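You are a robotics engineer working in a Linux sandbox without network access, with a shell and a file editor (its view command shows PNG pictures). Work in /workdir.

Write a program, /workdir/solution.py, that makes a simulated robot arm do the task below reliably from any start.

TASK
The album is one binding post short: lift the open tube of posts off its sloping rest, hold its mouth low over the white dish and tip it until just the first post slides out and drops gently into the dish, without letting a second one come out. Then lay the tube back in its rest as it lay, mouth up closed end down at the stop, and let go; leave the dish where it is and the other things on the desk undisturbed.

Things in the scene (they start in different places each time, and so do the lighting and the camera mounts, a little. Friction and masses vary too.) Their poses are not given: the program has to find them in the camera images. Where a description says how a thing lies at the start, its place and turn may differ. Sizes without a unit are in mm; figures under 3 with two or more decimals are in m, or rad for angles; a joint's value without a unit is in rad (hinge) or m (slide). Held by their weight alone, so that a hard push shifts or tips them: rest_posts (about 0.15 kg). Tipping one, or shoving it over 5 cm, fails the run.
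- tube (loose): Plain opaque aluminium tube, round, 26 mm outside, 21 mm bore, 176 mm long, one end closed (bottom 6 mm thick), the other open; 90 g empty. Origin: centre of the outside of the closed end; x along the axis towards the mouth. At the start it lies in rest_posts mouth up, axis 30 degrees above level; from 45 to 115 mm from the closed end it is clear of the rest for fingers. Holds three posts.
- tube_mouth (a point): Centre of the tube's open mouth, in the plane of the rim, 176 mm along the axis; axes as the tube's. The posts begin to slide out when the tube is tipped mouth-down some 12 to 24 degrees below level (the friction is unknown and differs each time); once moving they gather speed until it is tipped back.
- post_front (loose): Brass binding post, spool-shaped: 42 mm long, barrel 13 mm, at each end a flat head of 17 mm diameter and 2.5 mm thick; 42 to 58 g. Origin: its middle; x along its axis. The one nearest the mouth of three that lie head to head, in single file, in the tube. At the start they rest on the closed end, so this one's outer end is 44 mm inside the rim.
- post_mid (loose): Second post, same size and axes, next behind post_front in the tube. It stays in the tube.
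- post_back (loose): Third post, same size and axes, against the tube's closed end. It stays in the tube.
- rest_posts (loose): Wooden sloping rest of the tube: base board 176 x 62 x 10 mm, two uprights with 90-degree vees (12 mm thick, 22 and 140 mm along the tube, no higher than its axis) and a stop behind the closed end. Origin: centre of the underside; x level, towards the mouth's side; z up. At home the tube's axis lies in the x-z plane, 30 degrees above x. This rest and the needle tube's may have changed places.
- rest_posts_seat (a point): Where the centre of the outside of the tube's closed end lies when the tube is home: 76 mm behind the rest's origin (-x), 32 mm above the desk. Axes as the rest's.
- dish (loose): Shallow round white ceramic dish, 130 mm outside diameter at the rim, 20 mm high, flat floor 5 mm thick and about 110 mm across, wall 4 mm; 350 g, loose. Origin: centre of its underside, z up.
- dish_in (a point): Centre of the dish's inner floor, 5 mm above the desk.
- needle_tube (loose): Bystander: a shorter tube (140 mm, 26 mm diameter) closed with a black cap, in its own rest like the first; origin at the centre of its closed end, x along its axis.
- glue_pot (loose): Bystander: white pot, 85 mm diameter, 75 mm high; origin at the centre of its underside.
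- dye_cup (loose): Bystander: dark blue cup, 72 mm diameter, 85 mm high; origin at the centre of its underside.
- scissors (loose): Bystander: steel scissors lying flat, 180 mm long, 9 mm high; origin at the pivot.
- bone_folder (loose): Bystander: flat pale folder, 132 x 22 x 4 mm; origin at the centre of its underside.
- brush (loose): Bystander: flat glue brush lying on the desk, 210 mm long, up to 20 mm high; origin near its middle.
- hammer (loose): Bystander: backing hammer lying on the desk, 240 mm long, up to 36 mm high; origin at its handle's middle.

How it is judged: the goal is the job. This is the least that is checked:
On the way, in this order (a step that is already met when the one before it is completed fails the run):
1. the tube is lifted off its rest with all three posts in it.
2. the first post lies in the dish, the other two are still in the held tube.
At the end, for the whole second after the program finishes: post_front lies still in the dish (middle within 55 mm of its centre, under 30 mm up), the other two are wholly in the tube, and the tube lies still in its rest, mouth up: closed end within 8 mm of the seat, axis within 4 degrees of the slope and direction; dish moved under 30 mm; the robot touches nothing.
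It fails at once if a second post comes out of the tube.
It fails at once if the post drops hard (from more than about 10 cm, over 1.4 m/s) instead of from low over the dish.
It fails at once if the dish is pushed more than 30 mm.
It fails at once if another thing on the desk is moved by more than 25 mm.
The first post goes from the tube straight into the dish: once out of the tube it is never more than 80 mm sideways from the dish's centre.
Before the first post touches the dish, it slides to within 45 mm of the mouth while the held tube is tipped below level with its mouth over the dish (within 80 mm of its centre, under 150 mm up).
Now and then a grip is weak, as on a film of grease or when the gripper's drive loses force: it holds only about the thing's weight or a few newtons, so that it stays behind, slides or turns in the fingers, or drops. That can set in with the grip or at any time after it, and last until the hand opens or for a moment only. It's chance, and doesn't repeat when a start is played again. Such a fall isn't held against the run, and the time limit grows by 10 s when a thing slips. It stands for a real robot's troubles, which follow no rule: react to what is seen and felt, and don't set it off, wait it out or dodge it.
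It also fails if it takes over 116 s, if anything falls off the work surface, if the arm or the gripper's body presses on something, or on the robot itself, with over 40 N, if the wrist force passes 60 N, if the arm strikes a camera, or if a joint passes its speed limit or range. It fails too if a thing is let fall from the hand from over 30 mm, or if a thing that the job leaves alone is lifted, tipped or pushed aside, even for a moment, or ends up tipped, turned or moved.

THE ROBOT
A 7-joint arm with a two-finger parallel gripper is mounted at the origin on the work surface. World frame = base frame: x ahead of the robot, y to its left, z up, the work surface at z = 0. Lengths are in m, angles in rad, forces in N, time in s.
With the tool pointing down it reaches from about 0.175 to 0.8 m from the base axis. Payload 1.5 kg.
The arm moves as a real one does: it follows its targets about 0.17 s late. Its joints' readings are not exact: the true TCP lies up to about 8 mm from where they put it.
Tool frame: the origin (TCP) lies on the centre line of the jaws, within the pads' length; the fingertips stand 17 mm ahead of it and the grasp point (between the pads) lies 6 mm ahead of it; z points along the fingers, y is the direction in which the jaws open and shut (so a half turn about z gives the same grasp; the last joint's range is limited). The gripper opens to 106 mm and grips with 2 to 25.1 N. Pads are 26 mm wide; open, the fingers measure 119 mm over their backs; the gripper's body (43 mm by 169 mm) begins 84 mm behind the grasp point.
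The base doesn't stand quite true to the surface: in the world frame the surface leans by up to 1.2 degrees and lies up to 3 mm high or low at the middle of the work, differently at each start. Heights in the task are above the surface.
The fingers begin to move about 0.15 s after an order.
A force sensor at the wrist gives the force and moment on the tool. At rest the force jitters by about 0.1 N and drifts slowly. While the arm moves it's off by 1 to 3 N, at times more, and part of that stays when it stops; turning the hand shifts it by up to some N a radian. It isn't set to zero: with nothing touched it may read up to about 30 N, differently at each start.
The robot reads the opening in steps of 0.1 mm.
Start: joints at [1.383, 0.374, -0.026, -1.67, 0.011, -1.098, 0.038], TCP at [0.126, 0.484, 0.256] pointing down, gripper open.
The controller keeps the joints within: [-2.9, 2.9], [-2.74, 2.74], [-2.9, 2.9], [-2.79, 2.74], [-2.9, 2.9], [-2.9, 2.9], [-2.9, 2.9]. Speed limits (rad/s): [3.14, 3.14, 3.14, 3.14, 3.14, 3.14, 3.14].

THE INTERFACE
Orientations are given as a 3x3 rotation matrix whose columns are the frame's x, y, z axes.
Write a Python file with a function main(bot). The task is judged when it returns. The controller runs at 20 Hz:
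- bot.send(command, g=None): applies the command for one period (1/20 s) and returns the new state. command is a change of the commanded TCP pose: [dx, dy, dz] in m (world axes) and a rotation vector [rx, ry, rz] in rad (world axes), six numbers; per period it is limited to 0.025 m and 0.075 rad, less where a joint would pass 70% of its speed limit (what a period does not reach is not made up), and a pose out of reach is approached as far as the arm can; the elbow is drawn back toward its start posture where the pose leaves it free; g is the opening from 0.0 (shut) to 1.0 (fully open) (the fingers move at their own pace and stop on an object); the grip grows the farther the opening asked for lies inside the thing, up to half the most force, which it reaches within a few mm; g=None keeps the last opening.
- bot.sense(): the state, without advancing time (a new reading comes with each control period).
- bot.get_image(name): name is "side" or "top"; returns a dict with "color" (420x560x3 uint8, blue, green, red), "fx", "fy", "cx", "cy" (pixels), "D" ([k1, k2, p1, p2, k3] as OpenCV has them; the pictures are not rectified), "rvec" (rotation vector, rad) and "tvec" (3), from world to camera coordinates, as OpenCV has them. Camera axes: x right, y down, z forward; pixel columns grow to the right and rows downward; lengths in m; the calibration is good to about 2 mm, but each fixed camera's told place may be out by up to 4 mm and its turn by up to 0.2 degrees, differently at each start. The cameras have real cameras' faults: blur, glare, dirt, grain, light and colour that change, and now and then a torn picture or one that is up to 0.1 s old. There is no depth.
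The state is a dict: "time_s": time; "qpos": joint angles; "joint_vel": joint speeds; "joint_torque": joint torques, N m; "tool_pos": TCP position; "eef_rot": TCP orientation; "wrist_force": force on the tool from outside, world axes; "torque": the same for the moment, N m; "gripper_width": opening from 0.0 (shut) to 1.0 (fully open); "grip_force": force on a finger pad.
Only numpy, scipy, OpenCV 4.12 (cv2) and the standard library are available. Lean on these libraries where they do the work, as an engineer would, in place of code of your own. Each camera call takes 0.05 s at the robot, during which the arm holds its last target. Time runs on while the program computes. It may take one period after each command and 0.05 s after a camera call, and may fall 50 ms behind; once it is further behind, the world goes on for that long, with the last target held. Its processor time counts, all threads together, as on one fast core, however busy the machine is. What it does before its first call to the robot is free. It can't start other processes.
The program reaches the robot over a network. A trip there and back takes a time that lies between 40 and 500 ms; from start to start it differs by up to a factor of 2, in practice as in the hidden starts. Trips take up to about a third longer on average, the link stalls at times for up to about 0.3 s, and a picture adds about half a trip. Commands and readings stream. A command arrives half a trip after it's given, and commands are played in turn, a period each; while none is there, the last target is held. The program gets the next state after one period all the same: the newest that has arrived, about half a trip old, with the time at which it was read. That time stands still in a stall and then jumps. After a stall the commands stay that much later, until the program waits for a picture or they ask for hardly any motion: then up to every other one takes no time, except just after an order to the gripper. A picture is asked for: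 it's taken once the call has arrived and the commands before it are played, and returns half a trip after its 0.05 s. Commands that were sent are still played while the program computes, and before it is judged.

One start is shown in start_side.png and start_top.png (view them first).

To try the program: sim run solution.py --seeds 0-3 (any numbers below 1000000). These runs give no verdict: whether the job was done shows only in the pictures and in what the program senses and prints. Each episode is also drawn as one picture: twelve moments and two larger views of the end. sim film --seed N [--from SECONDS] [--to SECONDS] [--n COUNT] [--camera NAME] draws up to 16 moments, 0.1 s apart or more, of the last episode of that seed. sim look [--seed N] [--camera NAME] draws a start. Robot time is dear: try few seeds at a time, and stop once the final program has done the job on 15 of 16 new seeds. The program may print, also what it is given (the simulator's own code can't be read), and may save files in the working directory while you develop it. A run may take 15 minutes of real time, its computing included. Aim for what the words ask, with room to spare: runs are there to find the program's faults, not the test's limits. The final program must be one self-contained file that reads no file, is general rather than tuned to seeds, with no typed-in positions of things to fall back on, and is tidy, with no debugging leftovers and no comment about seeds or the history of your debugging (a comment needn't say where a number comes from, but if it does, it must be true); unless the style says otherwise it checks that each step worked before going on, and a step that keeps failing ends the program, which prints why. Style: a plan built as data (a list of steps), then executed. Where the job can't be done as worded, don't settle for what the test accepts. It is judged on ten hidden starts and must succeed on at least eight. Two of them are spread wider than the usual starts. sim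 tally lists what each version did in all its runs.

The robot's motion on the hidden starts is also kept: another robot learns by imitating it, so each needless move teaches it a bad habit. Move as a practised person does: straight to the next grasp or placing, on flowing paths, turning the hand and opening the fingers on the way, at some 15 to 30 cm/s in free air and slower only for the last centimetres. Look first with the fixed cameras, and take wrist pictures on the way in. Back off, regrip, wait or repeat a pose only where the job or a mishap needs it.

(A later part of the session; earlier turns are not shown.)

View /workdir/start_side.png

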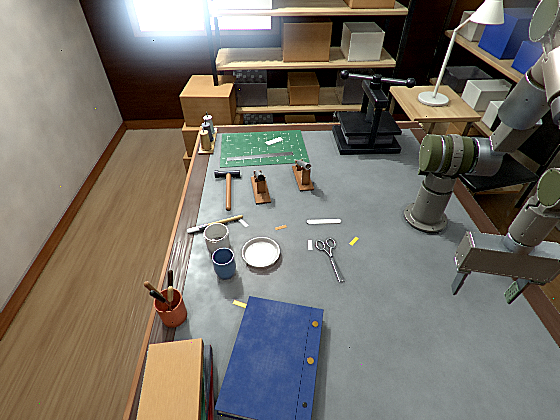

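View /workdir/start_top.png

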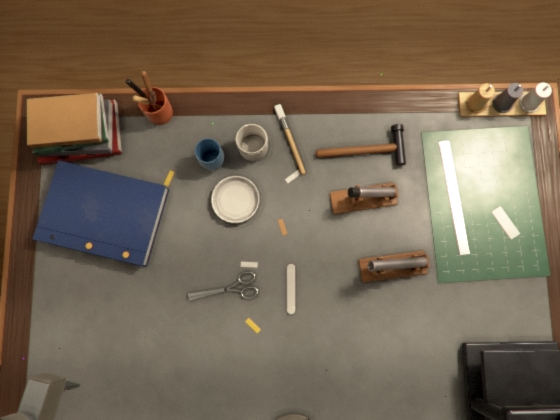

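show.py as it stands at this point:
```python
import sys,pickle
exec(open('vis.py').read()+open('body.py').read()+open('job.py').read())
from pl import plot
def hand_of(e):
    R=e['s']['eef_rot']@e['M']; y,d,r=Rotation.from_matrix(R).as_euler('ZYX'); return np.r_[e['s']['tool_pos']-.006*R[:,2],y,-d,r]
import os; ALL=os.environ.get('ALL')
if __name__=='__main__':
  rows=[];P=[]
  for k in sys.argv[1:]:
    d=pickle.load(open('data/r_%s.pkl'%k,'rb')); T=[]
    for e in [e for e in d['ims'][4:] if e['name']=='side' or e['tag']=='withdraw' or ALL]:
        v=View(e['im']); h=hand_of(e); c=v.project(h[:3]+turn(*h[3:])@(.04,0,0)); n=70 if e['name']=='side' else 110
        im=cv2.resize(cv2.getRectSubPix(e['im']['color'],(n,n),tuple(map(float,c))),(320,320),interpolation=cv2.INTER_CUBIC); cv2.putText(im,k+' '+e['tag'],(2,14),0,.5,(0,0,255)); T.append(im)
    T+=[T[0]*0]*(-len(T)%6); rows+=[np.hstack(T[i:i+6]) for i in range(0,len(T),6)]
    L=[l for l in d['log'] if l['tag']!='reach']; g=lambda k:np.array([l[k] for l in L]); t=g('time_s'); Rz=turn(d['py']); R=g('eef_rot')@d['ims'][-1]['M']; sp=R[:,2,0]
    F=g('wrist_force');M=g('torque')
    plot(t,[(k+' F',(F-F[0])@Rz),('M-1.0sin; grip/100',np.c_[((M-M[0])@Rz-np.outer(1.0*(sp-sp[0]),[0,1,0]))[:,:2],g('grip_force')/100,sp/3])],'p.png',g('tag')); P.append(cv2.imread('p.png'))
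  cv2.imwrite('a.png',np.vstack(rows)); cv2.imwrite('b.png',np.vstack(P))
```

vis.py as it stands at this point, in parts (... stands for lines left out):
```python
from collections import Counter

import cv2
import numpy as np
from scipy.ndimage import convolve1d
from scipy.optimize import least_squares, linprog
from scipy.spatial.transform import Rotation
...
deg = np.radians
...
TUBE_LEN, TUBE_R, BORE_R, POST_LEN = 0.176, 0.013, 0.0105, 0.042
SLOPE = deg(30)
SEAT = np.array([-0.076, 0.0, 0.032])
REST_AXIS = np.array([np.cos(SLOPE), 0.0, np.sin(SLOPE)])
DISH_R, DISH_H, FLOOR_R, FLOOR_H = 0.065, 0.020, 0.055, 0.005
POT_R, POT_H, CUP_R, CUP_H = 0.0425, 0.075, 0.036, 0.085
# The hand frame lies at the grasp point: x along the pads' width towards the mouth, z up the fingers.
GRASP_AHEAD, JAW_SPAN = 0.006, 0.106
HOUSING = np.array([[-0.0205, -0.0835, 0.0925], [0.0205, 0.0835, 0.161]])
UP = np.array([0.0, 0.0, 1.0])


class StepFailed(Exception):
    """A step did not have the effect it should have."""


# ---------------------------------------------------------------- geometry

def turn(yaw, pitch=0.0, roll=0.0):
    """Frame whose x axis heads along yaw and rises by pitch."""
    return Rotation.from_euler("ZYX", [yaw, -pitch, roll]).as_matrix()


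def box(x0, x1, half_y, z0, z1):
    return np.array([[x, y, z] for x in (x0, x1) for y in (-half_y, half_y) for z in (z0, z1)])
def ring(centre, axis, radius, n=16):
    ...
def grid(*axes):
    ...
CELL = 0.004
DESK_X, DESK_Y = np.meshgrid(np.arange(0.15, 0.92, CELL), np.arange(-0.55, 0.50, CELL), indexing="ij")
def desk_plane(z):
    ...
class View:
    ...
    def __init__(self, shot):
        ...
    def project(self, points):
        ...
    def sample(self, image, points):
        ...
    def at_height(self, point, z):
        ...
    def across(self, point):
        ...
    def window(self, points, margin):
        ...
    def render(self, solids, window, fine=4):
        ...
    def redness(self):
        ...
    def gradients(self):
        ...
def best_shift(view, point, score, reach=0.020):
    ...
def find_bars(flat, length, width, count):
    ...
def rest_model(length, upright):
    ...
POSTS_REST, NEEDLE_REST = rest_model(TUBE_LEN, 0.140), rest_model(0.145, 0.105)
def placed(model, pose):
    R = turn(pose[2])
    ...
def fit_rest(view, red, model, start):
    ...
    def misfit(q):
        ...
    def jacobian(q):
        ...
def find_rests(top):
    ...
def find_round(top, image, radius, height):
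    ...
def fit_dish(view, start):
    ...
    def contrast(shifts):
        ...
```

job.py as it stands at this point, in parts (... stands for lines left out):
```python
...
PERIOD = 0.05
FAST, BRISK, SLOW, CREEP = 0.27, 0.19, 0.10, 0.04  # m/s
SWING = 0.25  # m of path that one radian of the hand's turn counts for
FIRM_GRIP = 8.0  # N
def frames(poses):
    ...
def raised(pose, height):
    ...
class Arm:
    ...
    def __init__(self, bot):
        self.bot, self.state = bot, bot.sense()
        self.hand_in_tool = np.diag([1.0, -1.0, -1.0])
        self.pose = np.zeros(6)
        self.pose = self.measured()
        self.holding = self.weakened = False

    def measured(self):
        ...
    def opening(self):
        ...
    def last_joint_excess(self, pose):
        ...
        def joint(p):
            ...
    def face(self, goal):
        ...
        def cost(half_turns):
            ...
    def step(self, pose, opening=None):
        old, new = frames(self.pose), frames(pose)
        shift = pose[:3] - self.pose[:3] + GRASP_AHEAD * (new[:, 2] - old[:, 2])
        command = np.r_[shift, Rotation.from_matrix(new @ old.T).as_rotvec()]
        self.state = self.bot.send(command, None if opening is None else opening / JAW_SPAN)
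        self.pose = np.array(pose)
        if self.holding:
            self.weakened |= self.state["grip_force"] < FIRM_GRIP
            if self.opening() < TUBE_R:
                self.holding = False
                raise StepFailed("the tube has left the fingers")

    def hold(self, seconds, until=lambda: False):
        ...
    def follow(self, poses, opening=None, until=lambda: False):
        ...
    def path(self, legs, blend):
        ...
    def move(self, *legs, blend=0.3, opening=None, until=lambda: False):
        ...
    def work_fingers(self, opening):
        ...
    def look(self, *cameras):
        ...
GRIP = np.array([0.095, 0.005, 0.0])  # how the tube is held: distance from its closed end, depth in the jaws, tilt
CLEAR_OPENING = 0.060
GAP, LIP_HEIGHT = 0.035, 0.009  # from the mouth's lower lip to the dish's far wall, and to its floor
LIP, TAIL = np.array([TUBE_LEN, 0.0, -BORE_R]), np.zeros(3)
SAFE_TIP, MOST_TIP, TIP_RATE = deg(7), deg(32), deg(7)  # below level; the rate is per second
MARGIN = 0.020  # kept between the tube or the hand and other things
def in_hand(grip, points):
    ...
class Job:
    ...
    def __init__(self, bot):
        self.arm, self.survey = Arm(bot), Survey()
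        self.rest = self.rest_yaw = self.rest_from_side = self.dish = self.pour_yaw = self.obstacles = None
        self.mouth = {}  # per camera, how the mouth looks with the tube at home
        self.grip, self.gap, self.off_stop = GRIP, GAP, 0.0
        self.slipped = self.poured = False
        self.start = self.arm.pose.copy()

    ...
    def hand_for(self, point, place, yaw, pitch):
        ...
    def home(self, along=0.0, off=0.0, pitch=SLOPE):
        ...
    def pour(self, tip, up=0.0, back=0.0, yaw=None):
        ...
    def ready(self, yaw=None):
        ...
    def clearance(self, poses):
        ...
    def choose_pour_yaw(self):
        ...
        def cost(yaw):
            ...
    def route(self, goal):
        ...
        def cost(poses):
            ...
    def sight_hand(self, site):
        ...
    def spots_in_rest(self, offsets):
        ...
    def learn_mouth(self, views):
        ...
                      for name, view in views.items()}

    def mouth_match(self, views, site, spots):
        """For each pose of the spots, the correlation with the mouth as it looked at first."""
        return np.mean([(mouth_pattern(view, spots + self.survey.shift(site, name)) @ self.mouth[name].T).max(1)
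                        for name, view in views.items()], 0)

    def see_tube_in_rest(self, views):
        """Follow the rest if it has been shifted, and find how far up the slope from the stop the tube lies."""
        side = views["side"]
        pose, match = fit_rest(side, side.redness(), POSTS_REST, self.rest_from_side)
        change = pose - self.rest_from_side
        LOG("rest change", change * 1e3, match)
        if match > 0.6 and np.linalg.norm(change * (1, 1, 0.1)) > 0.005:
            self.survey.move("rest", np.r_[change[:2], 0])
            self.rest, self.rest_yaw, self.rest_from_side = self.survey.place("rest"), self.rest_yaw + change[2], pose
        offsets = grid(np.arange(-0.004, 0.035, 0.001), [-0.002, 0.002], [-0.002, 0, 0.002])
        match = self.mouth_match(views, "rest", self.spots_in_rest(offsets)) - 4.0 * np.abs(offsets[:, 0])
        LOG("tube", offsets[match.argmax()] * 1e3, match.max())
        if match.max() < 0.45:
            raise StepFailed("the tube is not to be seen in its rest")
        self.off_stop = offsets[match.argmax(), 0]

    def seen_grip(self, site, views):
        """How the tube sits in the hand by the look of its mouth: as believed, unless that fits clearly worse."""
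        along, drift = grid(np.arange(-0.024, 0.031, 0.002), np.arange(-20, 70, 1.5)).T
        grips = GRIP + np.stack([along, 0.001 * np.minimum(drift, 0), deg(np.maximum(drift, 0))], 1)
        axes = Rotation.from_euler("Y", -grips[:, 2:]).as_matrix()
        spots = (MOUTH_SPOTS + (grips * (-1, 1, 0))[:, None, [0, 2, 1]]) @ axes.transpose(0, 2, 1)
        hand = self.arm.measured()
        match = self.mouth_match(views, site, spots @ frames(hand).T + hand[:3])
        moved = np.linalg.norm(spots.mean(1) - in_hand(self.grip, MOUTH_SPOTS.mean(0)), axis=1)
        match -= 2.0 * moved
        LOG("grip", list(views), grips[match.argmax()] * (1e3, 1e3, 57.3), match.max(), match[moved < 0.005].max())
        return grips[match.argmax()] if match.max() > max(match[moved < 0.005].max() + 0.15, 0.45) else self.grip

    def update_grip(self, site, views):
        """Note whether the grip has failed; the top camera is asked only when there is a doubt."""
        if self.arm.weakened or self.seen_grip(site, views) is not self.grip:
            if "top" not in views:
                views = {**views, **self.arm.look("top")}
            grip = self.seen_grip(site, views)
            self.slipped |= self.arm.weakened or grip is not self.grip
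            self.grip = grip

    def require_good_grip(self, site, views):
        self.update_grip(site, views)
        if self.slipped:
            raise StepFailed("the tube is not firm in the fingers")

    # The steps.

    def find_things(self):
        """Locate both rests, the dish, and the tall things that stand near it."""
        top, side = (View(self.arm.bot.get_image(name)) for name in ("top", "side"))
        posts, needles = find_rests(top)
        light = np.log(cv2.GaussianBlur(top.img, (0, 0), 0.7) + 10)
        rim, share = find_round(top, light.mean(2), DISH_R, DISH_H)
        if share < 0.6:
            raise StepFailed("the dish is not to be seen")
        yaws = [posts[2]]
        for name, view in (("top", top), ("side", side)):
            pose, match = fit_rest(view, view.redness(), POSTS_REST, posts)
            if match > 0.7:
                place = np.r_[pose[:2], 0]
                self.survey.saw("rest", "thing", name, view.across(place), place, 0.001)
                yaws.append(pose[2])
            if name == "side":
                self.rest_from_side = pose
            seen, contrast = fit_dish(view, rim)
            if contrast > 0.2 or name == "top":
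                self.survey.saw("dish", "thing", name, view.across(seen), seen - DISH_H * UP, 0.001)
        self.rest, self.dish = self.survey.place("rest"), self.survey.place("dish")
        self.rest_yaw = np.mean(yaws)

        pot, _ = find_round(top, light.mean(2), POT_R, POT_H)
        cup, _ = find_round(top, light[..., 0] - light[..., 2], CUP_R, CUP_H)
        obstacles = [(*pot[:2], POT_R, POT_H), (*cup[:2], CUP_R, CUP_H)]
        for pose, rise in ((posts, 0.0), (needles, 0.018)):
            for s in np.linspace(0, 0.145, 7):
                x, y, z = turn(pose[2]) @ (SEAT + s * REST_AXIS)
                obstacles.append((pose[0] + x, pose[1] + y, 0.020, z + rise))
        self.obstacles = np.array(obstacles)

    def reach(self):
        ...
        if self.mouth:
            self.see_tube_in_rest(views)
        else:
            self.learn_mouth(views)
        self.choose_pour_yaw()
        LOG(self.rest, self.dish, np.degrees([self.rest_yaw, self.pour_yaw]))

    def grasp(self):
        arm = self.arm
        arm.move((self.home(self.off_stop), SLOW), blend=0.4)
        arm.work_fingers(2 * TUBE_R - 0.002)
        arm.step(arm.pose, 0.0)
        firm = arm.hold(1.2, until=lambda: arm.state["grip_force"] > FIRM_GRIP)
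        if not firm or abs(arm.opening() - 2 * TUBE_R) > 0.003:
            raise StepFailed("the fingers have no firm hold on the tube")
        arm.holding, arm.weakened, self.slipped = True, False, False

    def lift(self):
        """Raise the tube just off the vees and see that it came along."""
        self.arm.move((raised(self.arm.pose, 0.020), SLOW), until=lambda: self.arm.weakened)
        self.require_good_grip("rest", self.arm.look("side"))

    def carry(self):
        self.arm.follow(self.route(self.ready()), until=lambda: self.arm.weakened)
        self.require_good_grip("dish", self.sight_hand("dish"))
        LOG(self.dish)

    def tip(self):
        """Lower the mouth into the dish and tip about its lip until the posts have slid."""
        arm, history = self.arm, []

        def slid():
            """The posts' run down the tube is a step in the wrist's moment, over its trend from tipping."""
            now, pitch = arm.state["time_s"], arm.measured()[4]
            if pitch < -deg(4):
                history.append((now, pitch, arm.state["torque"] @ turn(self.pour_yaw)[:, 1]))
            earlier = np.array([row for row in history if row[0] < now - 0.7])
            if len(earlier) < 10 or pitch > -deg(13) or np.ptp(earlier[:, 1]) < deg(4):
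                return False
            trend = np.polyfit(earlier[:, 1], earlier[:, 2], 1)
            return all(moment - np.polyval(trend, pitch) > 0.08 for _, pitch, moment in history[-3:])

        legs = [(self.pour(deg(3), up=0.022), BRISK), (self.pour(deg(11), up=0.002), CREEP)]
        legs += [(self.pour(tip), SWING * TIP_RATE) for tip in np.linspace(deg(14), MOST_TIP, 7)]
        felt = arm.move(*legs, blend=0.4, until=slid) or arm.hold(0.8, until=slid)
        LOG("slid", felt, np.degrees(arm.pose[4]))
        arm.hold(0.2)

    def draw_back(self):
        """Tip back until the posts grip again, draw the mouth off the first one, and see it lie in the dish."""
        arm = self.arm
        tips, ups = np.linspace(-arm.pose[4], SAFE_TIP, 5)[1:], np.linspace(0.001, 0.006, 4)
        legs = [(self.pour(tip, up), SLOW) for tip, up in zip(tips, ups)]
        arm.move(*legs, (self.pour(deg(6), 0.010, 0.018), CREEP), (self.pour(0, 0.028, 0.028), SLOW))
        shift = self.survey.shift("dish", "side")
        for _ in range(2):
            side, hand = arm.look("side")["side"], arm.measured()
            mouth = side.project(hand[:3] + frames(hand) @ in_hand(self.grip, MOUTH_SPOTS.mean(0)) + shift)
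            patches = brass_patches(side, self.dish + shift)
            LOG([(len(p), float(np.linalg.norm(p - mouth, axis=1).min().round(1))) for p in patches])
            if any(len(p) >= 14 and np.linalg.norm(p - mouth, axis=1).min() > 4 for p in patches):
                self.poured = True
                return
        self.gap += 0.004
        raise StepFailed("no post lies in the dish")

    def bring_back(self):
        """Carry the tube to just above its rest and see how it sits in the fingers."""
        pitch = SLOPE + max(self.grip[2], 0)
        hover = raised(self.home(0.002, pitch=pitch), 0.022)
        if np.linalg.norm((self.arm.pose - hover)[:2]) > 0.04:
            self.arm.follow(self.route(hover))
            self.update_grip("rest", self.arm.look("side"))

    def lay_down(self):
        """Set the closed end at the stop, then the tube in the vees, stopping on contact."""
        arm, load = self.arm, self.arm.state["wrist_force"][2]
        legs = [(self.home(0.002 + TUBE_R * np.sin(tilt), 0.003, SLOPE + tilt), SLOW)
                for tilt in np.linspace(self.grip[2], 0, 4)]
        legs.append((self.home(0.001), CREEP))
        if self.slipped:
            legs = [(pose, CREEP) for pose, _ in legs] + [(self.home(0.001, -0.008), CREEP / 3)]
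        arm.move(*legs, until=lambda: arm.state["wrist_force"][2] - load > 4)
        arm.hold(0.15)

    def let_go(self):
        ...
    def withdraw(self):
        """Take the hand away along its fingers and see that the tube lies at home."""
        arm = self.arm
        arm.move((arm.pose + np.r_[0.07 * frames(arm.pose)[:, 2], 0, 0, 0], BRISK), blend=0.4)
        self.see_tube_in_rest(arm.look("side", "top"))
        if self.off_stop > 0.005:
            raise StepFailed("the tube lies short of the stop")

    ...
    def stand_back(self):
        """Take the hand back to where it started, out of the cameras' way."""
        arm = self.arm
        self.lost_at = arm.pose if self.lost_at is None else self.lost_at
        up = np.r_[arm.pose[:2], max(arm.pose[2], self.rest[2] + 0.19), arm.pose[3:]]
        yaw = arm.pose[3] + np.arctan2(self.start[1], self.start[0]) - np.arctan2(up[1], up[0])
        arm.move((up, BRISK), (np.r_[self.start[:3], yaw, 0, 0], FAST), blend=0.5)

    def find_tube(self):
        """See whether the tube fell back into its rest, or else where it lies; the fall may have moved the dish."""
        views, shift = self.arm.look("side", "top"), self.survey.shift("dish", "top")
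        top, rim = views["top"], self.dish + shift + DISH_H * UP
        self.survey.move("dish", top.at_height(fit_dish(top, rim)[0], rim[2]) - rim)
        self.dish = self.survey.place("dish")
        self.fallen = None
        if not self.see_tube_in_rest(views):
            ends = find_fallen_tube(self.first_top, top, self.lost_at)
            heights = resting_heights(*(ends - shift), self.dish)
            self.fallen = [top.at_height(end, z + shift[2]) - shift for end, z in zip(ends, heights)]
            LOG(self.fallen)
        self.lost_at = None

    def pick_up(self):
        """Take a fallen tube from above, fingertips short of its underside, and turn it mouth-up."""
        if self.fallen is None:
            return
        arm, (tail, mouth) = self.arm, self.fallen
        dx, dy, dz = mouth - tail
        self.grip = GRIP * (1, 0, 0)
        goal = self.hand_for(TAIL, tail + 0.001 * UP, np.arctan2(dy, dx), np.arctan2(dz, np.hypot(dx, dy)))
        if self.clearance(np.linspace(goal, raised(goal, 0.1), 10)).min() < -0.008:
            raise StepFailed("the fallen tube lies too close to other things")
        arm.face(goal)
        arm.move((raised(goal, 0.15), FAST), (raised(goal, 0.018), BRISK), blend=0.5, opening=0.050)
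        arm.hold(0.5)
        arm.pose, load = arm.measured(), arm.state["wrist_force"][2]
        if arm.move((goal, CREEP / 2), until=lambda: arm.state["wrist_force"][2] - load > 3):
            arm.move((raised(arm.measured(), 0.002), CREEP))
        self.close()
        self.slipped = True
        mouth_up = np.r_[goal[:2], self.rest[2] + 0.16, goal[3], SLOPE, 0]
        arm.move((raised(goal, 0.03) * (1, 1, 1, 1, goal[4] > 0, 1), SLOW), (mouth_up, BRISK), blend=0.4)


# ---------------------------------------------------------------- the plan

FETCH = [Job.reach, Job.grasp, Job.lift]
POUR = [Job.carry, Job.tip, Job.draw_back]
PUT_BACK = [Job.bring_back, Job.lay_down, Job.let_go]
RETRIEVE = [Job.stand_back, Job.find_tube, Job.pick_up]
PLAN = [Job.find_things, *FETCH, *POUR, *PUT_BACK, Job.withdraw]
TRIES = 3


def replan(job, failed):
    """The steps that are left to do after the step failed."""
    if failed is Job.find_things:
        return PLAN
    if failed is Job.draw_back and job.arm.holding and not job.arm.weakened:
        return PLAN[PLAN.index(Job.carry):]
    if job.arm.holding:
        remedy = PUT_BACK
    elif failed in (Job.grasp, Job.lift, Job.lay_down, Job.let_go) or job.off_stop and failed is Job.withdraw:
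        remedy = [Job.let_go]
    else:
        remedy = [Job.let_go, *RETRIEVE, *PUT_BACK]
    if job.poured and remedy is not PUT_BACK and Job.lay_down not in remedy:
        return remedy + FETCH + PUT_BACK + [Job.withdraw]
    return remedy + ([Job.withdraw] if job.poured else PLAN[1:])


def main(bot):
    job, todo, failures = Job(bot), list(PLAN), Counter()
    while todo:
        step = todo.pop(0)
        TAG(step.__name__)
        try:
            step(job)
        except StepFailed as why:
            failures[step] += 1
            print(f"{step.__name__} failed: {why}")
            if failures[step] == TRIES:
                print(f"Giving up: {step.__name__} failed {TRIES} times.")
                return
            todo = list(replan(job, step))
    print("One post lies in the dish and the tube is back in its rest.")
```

```bash
cd /workdir; python3 - <<'E'
s=open('vis.py').read()
s=s.replace('''should have."""
''','''should have."""


class TubeLost(StepFailed):
    """The tube is neither in the hand nor, as far as is known, in its rest."""
''')
open('vis.py','w').write(s)
s=open('job.py').read()
s=s.replace('raise StepFailed("the tube has left the fingers")','raise TubeLost("the tube has left the fingers")')
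a=s.index("    def see_tube_in_rest"); b=s.index("    def seen_grip")
s=s[:a]+'''    def see_tube_in_rest(self, views):
        """Follow the rest if it has been shifted, and find how far up the slope from the stop the tube lies."""
        side = views["side"]
        pose, match = fit_rest(side, side.redness(), POSTS_REST, self.rest_from_side)
        change = pose - self.rest_from_side
        LOG("rest change", change * 1e3, match)
        if match > 0.6 and np.linalg.norm(change * (1, 1, 0.1)) > 0.005:
            self.survey.move("rest", np.r_[change[:2], 0])
            self.rest, self.rest_yaw, self.rest_from_side = self.survey.place("rest"), self.rest_yaw + change[2], pose
        offsets = grid(np.arange(-0.004, 0.035, 0.001), [-0.002, 0.002], [-0.002, 0, 0.002])
        match = self.mouth_match(views, "rest", self.spots_in_rest(offsets)) - 4.0 * np.abs(offsets[:, 0])
        LOG("tube", offsets[match.argmax()] * 1e3, match.max())
        self.off_stop = offsets[match.argmax(), 0]
        if match.max() < 0.5:
            raise TubeLost("the tube is not to be seen in its rest")

    def see_post_in_dish(self, side):
        """Note whether a post lies in the dish, apart from the tube's mouth."""
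        shift, hand = self.survey.shift("dish", "side"), self.arm.measured()
        mouth = side.project(hand[:3] + frames(hand) @ in_hand(self.grip, MOUTH_SPOTS.mean(0)) + shift)
        patches = brass_patches(side, self.dish + shift)
        LOG([(len(p), float(np.linalg.norm(p - mouth, axis=1).min().round(1))) for p in patches])
        self.poured = any(len(p) >= 14 and np.linalg.norm(p - mouth, axis=1).min() > 4 for p in patches)

'''+s[b:]
a=s.index("    def update_grip"); b=s.index("    def find_things")
s=s[:a]+'''    def grip_in_doubt(self):
        return self.arm.weakened and not self.slipped

    def update_grip(self, site, views):
        """Note whether the tube has slipped; the top camera is asked only when there is a doubt."""
        if self.slipped or self.arm.weakened or self.seen_grip(site, views) is not self.grip:
            grip = self.seen_grip(site, views if "top" in views else {**views, **self.arm.look("top")})
            self.slipped |= self.arm.weakened or grip is not self.grip
            self.grip = grip

    def require_good_grip(self, site, views):
        self.update_grip(site, views)
        if self.slipped:
            raise StepFailed("the tube is not firm in the fingers")

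    def close_on_tube(self):
        arm = self.arm
        arm.work_fingers(2 * TUBE_R - 0.002)
        arm.step(arm.pose, 0.0)
        firm = arm.hold(1.2, until=lambda: arm.state["grip_force"] > FIRM_GRIP)
        if not firm or abs(arm.opening() - 2 * TUBE_R) > 0.003:
            raise StepFailed("the fingers have no firm hold on the tube")
        arm.holding, arm.weakened = True, False

    # The steps.

'''+s[b:]
s=s.replace("        self.obstacles = np.array(obstacles)\n","        self.obstacles, self.first_top = np.array(obstacles), top\n")
a=s.index("    def grasp(self)"); b=s.index("    def tip(self)")
s=s[:a]+'''    def grasp(self):
        self.arm.move((self.home(self.off_stop), SLOW), blend=0.4)
        self.close_on_tube()
        self.slipped = False

    def lift(self):
        """Raise the tube just off the vees and see that it came along."""
        self.arm.move((raised(self.arm.pose, 0.020), SLOW), until=self.grip_in_doubt)
        self.require_good_grip("rest", self.arm.look("side"))

    def carry(self):
        """Bring the mouth over the dish, still pointing up, and correct the aim there."""
        if self.arm.follow(self.route(self.ready()), until=self.grip_in_doubt):
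            self.require_good_grip("rest", self.arm.look("side", "top"))
        views = self.sight_hand("dish")
        if self.tipped:
            self.see_post_in_dish(views["side"])
        self.require_good_grip("dish", views)
        LOG(self.dish)

'''+s[b:]
a=s.index("        felt = arm.move("); b=s.index("    def lay_down")
s=s[:a]+'''        self.tipped = True
        felt = arm.move(*legs, blend=0.4, until=lambda: slid() or arm.weakened) or arm.hold(0.8, until=slid)
        LOG("slid", felt, np.degrees(arm.pose[4]))
        arm.hold(0.2)
        if arm.weakened and arm.pose[4] > -SAFE_TIP:
            raise StepFailed("the grip gave way")

    def draw_back(self):
        """Tip back until the posts stay put, draw the mouth off the first one, and see it lie in the dish."""
        tips, ups = np.linspace(-self.arm.pose[4], SAFE_TIP, 5)[1:], np.linspace(0.001, 0.006, 4)
        legs = [(self.pour(tip, up), SLOW) for tip, up in zip(tips, ups)]
        self.arm.move(*legs, (self.pour(deg(6), 0.010, 0.018), CREEP), (self.pour(0, 0.028, 0.028), SLOW))
        self.see_post_in_dish(self.arm.look("side")["side"])
        if not self.poured:
            self.gap += 0.004
            raise StepFailed("no post lies in the dish")

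    def bring_back(self):
        """Carry the tube to just above its rest and see how it sits in the fingers."""
        arm = self.arm
        if self.grip_in_doubt():
            arm.move((np.r_[arm.pose[:2], max(arm.pose[2], self.dish[2] + 0.12), arm.pose[3], SLOPE, 0], BRISK))
            self.update_grip("dish", arm.look("side", "top"))
        hover = raised(self.home(0.002, pitch=SLOPE + self.grip[2]), 0.040 if self.slipped else 0.022)
        if np.linalg.norm((arm.pose - hover)[:2]) > 0.03:
            if arm.follow(self.route(hover), until=self.grip_in_doubt):
                raise StepFailed("the grip gave way")
            self.update_grip("rest", arm.look("side"))

'''+s[b:]
s=s.replace('''        if self.off_stop > 0.005:
            raise StepFailed("the tube lies short of the stop")''','''        if self.off_stop > 0.006:
            raise StepFailed("the tube lies short of the stop")''')
s=s.replace('''        arm = self.arm
        arm.move((arm.pose + np.r_[0.07 * frames(arm.pose)[:, 2], 0, 0, 0], BRISK), blend=0.4)
''','''        arm = self.arm
        if np.linalg.norm((arm.pose - self.home())[:3]) < 0.06:
            arm.move((arm.pose + np.r_[0.07 * frames(arm.pose)[:, 2], 0, 0, 0], BRISK), blend=0.4)
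''')
s=s.replace('''        self.fallen = None
        if not self.see_tube_in_rest(views):
            ends =''','''        self.fallen = None
        try:
            self.see_tube_in_rest(views)
        except TubeLost:
            ends =''').replace("        self.lost_at = None\n\n    def pick_up","\n    def pick_up").replace("        self.lost_at = arm.pose if self.lost_at is None else self.lost_at\n","")
s=s.replace("find_fallen_tube(self.first_top, top, self.lost_at)","find_fallen_tube(self.first_top, top, self.arm.last_held)")
s=s.replace("        self.holding = self.weakened = False\n","        self.holding = self.weakened = False\n        self.last_held = self.pose\n").replace("        if self.holding:\n            self.weakened","        if self.holding:\n            self.last_held = self.pose\n            self.weakened")
s=s.replace('''        if self.fallen is None:
            return
''','').replace('''        arm.hold(0.5)
        arm.pose, load = arm.measured(), arm.state["wrist_force"][2]
''','''        arm.hold(0.4)
        load = arm.state["wrist_force"][2]
''').replace("self.close()","self.close_on_tube()")
s=s.replace('''        arm.move((raised(goal, 0.03) * (1, 1, 1, 1, goal[4] > 0, 1), SLOW), (mouth_up, BRISK), blend=0.4)''','''        level = np.r_[goal[:2], goal[2] + 0.03, goal[3], max(goal[4], 0), 0]
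        arm.move((level, SLOW), (mouth_up, BRISK), blend=0.4)''')
s=s.replace("        self.slipped = self.poured = False\n","        self.slipped = self.tipped = self.poured = False\n        self.first_top = self.fallen = None\n")
a=s.index("# ---------------------------------------------------------------- the plan")
s=s[:a]+'''# ---------------------------------------------------------------- the plan

Step = namedtuple("Step", "act needed", defaults=[lambda job: True])

FETCH = [Step(Job.reach), Step(Job.grasp), Step(Job.lift)]
POUR = [Step(act, lambda job: not job.poured) for act in (Job.carry, Job.tip, Job.draw_back)]
PUT_BACK = [Step(act, lambda job: job.arm.holding) for act in (Job.bring_back, Job.lay_down, Job.let_go)]
FINISH = [Step(Job.withdraw)]
PLAN = [Step(Job.find_things)] + FETCH + POUR + PUT_BACK + FINISH

OPEN = [Step(Job.let_go)]
RETRIEVE = [Step(Job.stand_back), Step(Job.find_tube), Step(Job.pick_up, lambda job: job.fallen is not None)]
TRIES = 3


def replan(job, failed, why):
    """The steps that are left to do after a failure."""
    afresh = FETCH + POUR + PUT_BACK + FINISH
    then = FINISH if job.poured else afresh
    if failed is Job.find_things:
        return PLAN
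    if job.arm.holding:
        sound = not (job.slipped or job.arm.weakened)
        return POUR + PUT_BACK + FINISH if sound else PUT_BACK + then
    if failed in (Job.lift, Job.lay_down, Job.let_go):
        return OPEN + then
    if failed is Job.find_tube:
        return RETRIEVE[1:] + PUT_BACK + then
    if failed is Job.pick_up or isinstance(why, TubeLost):
        return OPEN + RETRIEVE + PUT_BACK + then
    return OPEN + afresh


def main(bot):
    job, todo, failures = Job(bot), list(PLAN), Counter()
    while todo:
        act, needed = todo.pop(0)
        TAG(act.__name__)
        try:
            if needed(job):
                act(job)
        except StepFailed as why:
            failures[act] += 1
            print(f"{act.__name__} failed: {why}")
            if failures[act] == TRIES:
                print(f"Giving up: {act.__name__} failed {TRIES} times.")
                return
            todo = list(replan(job, act, why))
    print("One post lies in the dish and the tube is back in its rest.")
'''
open('job.py','w').write(s)
E
sed -i 's/from collections import Counter/from collections import Counter, namedtuple/' vis.py
cat vis.py body.py job.py dev.py > ex.py
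i=0; for w in "'carry',20" "'tip',0" "'tip',42" "'tip',20" "'bring_back',16"; do (cat ex.py; echo "WEAK=($w,8,0.027)") > exa.py; sim run exa.py --seeds $((20+i)) | grep -vE "printed|1 run|(rest|dish) (side|top)"; i=$((i+1)); done
```

```text
seed 20: ran (51.98 s, 1.44 s of it while the program computed)
  peaks (forces smoothed over 0.04 s; joint_speed as a share of its limit): {'wrist_N': 8.39, 'joint_speed': 0.44}
    reach [ 0.553 -0.205  0.004] [0.501 0.064 0.001] [90.68 90.68]
    lift grip ['side'] [93.   4.5  0. ] 0.88 0.88
    carry grip ['side', 'top'] [111. -15.   0.] 0.32 0.28
    carry failed: the tube is not firm in the fingers
    bring_back failed: the tube has left the fingers
    find_tube rest change [  1.743  -1.995 -35.916] 0.83
    find_tube tube [-4.  2. -2.] 0.34
    find_tube [array([ 0.453, -0.159,  0.014]), array([0.469, 0.017, 0.035])]
    bring_back grip ['side', 'top'] [91. -9.  0.] 0.88 0.56
    reach rest change [ -0.177   1.634 -10.271] 0.91
    reach tube [ 1.  2. -2.] 0.9
    reach [ 0.554 -0.2    0.005] [0.502 0.068 0.002] [90.68 90.68]
    lift grip ['side'] [99.   1.5  0. ] 0.84 0.84
    carry grip ['side', 'top'] [97.   5.   2.5] 0.67 0.67
    carry [0.499 0.066 0.004]
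    tip slid True -23.74
    draw_back [(16, 0.4), (25, 12.4)]
    bring_back grip ['side'] [101.   3.   0.] 0.85 0.84
    withdraw rest change [  1.084   1.455 -17.114] 0.89
    withdraw tube [ 1.  2. -2.] 0.9
    One post lies in the dish and the tube is back in its rest.
    rec 23592
seed 20 drawn, picture: /workdir/pics/film_44_20.png
seed 21: ran (34.27 s, 1.92 s of it while the program computed)
  peaks (forces smoothed over 0.04 s; joint_speed as a share of its limit): {'wrist_N': 14.41, 'joint_speed': 0.54}
    reach [ 0.409 -0.118  0.007] [0.425 0.247 0.005] [78.343 78.343]
    lift grip ['side'] [93.   4.5  0. ] 0.78 0.78
    carry grip ['side', 'top'] [101.    5.    2.5] 0.71 0.45
    carry grip ['side', 'top'] [101.    5.    2.5] 0.71 0.45
    carry failed: the tube is not firm in the fingers
    bring_back grip ['side', 'top'] [99.   5.   2.5] 0.78 0.78
    reach rest change [-0.74   1.779 -0.043] 0.92
    reach tube [ 2. -2.  0.] 0.83
    reach [ 0.409 -0.119  0.007] [0.423 0.244 0.003] [78.343 78.343]
    lift grip ['side'] [97.   4.5  0. ] 0.86 0.86
    carry grip ['side', 'top'] [97.  5.  1.] 0.66 0.66
    carry [0.423 0.244 0.003]
    tip slid True 23.41
    tip failed: the grip gave way
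    bring_back failed: the tube has left the fingers
    find_tube rest change [-1.251 -0.918  3.045] 0.83
    find_tube tube [20.  2.  0.] 0.41
    find_tube [array([0.395, 0.108, 0.047]), array([0.437, 0.281, 0.021])]
    pick_up failed: the fallen tube lies too close to other things
    find_tube rest change [-1.268 -0.589  2.539] 0.84
    find_tube tube [20.  2.  0.] 0.41
    find_tube [array([0.396, 0.112, 0.046]), array([0.436, 0.285, 0.021])]
    pick_up failed: the fallen tube lies too close to other things
    find_tube rest change [-1.349 -0.55   1.788] 0.84
    find_tube tube [20.  2.  0.] 0.43
    find_tube [array([0.395, 0.108, 0.047]), array([0.437, 0.281, 0.021])]
    pick_up failed: the fallen tube lies too close to other things
    Giving up: pick_up failed 3 times.
    rec 12058
seed 21 drawn, picture: /workdir/pics/film_45_21.png
seed 22: ran (48.75 s, 1.11 s of it while the program computed)
  peaks (forces smoothed over 0.04 s; joint_speed as a share of its limit): {'wrist_N': 13.92, 'joint_speed': 0.46}
    reach [ 0.535 -0.223  0.001] [ 0.616  0.147 -0.001] [93.13 93.13]
    lift grip ['side'] [119.    1.5   0. ] 0.77 0.68
    carry grip ['side', 'top'] [97.  5.  1.] 0.67 0.67
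    carry [ 0.616  0.147 -0.004]
    tip slid True -16.03
    draw_back []
    draw_back failed: no post lies in the dish
    bring_back grip ['side', 'top'] [107.      5.     10.001] 0.75 -0.09
    bring_back grip ['side', 'top'] [101.      5.     10.001] 0.79 0.78
    reach rest change [-2.055  0.095 -9.835] 0.93
    reach tube [0. 2. 0.] 0.91
    reach [ 0.536 -0.223  0.   ] [ 0.616  0.147 -0.004] [93.13 93.13]
    lift grip ['side'] [95.   1.5  0. ] 0.8 0.8
    carry []
    carry grip ['side', 'top'] [97.   4.5  0. ] 0.63 0.63
    carry [ 0.616  0.149 -0.002]
    tip slid True -24.44
    draw_back [(15, 0.5), (40, 13.5)]
    bring_back grip ['side'] [103.    4.5   0. ] 0.84 0.82
    withdraw rest change [ -2.537  -0.045 -16.298] 0.93
    withdraw tube [0. 2. 0.] 0.88
    One post lies in the dish and the tube is back in its rest.
    rec 93144
seed 22 drawn, picture: /workdir/pics/film_46_22.png
seed 23: ran (46.61 s, 0.83 s of it while the program computed)
  peaks (forces smoothed over 0.04 s; joint_speed as a share of its limit): {'wrist_N': 14.5, 'joint_speed': 0.45}
    reach [ 0.543 -0.196  0.007] [0.515 0.179 0.003] [90.317 90.317]
    lift grip ['side'] [103.   3.   0.] 0.84 0.83
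    carry grip ['side', 'top'] [95.   4.5  0. ] 0.71 0.71
    carry [0.513 0.181 0.002]
    tip slid True -8.43
    draw_back [(1, 4.5)]
    draw_back failed: no post lies in the dish
    bring_back grip ['side', 'top'] [101.      5.     10.001] 0.71 -0.14
    bring_back grip ['side', 'top'] [101.      5.     10.001] 0.8 0.8
    reach rest change [-1.703 -0.547 -8.913] 0.91
    reach tube [ 0. -2.  0.] 0.93
    reach [ 0.543 -0.196  0.005] [0.513 0.181 0.002] [90.317 90.317]
    lift grip ['side'] [93.   4.5  0. ] 0.85 0.85
    carry []
    carry grip ['side', 'top'] [95.  5.  1.] 0.76 0.76
    carry [0.513 0.18  0.001]
    tip slid True -26.19
    draw_back [(16, 0.2), (32, 13.8)]
    bring_back grip ['side'] [113.   3.   0.] 0.85 0.83
    withdraw rest change [-1.598 -0.475 -9.194] 0.93
    withdraw tube [0. 2. 0.] 0.92
    One post lies in the dish and the tube is back in its rest.
    rec 37463
seed 23 drawn, picture: /workdir/pics/film_47_23.png
seed 24: ran (47.56 s, 0.72 s of it while the program computed)
  peaks (forces smoothed over 0.04 s; joint_speed as a share of its limit): {'wrist_N': 13.5, 'joint_speed': 0.37}
    reach [ 0.661 -0.069  0.004] [0.516 0.194 0.004] [89.982 89.982]
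    lift grip ['side', 'top'] [95.   4.5  0. ] 0.83 0.83
    lift failed: the tube is not firm in the fingers
    reach rest change [  1.592   2.703 -13.351] 0.92
    reach tube [3. 2. 0.] 0.83
    reach [ 0.662 -0.069  0.006] [0.517 0.194 0.005] [89.982 89.982]
    lift grip ['side'] [95.   4.5  0. ] 0.83 0.83
    carry grip ['side', 'top'] [95.   4.5  0. ] 0.68 0.68
    carry [0.514 0.196 0.004]
    tip slid True -23.74
    draw_back [(12, 0.3), (36, 12.3)]
    bring_back failed: the grip gave way
    bring_back failed: the tube has left the fingers
    find_tube rest change [ -0.592   0.513 -24.973] 0.8
    find_tube tube [ 1. -2. -2.] 0.36
    find_tube [array([ 0.56 , -0.041,  0.017]), array([0.567, 0.135, 0.017])]
    bring_back grip ['side', 'top'] [111.   -1.5   0. ] 0.73 0.72
    withdraw rest change [  1.55    2.047 -14.861] 0.92
    withdraw tube [2. 2. 0.] 0.79
    One post lies in the dish and the tube is back in its rest.
    rec 05471
seed 24 drawn, picture: /workdir/pics/film_48_24.png
```

```bash
cd /workdir; ALL=1 python3 show.py 12058; cat > t16.py <<'E'
from show import *
import glob
np.set_printoptions(precision=3,suppress=True,linewidth=200)
for f in sorted(glob.glob('data/r_*')):
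    d=pickle.load(open(f,'rb')); top=View(d['ims'][0]['im']); light=np.log(cv2.GaussianBlur(top.img,(0,0),.7)+10)
    print(f[7:12],d['dish'],find_round(top,light.mean(2),POT_R,POT_H),find_round(top,light[...,0]-light[...,2],CUP_R,CUP_H),find_round(top,light.mean(2),DISH_R,DISH_H)[1])
E
python3 t16.py
```

View /workdir/a.png

View /workdir/b.png

```text
04584 [0.423 0.21  0.004] (array([0.79 , 0.11 , 0.075]), np.float32(0.96376264)) (array([0.782, 0.238, 0.085]), np.float32(1.0)) 1.0
05471 [0.514 0.199 0.004] (array([0.73 , 0.126, 0.075]), np.float32(1.0)) (array([0.762, 0.25 , 0.085]), np.float32(1.0)) 1.0
08559 [0.562 0.153 0.002] (array([0.778, 0.106, 0.075]), np.float32(1.0)) (array([0.718, 0.21 , 0.085]), np.float32(1.0)) 1.0
12058 [0.423 0.244 0.003] (array([0.422, 0.23 , 0.075]), np.float32(0.8624476)) (array([0.718, 0.234, 0.085]), np.float32(0.9512918)) 1.0
14457 [0.535 0.188 0.001] (array([0.746, 0.074, 0.075]), np.float32(1.0)) (array([0.714, 0.23 , 0.085]), np.float32(1.0)) 1.0
17128 [ 0.557  0.093 -0.001] (array([0.746, 0.074, 0.075]), np.float32(0.98739487)) (array([0.762, 0.254, 0.085]), np.float32(0.884495)) 0.891099
17407 [0.468 0.141 0.003] (array([0.738, 0.074, 0.075]), np.float32(0.95594144)) (array([0.758, 0.254, 0.085]), np.float32(0.99915177)) 1.0
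19006 [ 0.567  0.167 -0.001] (array([0.786, 0.114, 0.075]), np.float32(0.9001658)) (array([0.742, 0.238, 0.085]), np.float32(0.94663054)) 0.9961845
19411 [ 0.388  0.182 -0.003] (array([0.766, 0.094, 0.075]), np.float32(0.99306643)) (array([0.738, 0.25 , 0.085]), np.float32(1.0)) 1.0
21079 [0.455 0.099 0.002] (array([0.778, 0.09 , 0.075]), np.float32(0.9487354)) (array([0.754, 0.23 , 0.085]), np.float32(0.9950419)) 1.0
21901 [0.473 0.086 0.002] (array([0.798, 0.138, 0.075]), np.float32(0.9518701)) (array([0.734, 0.238, 0.085]), np.float32(0.9998431)) 1.0
22183 [ 0.648  0.096 -0.   ] (array([0.782, 0.114, 0.075]), np.float32(0.93574935)) (array([0.766, 0.226, 0.085]), np.float32(0.99670005)) 1.0
23592 [0.499 0.066 0.004] (array([0.802, 0.094, 0.075]), np.float32(0.90177655)) (array([0.774, 0.198, 0.085]), np.float32(1.0)) 0.96500325
26131 [0.504 0.103 0.002] (array([0.746, 0.09 , 0.075]), np.float32(0.9741833)) (array([0.75 , 0.262, 0.085]), np.float32(0.99386734)) 0.98618984
34526 [0.423 0.134 0.003] (array([0.802, 0.078, 0.075]), np.float32(1.0)) (array([0.794, 0.262, 0.085]), np.float32(0.98075634)) 1.0
37463 [0.513 0.18  0.001] (array([0.734, 0.07 , 0.075]), np.float32(1.0)) (array([0.794, 0.262, 0.085]), np.float32(0.9720003)) 1.0
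42487 [ 0.655  0.206 -0.002] (array([0.754, 0.09 , 0.075]), np.float32(0.98644966)) (array([0.774, 0.214, 0.085]), np.float32(0.9990301)) 1.0
48651 [0.595 0.098 0.001] (array([0.778, 0.078, 0.075]), np.float32(0.98492634)) (array([0.73 , 0.238, 0.085]), np.float32(0.9991653)) 1.0
92423 [0.675 0.137 0.005] (array([0.806, 0.07 , 0.075]), np.float32(0.81543064)) (array([0.75 , 0.226, 0.085]), np.float32(0.9500374)) 0.9975641
93144 [ 0.616  0.149 -0.002] (array([0.778, 0.09 , 0.075]), np.float32(1.0)) (array([0.754, 0.258, 0.085]), np.float32(0.96868473)) 1.0
94830 [0.548 0.129 0.002] (array([0.794, 0.082, 0.075]), np.float32(0.96603584)) (array([0.79 , 0.282, 0.085]), np.float32(1.0)) 1.0
```

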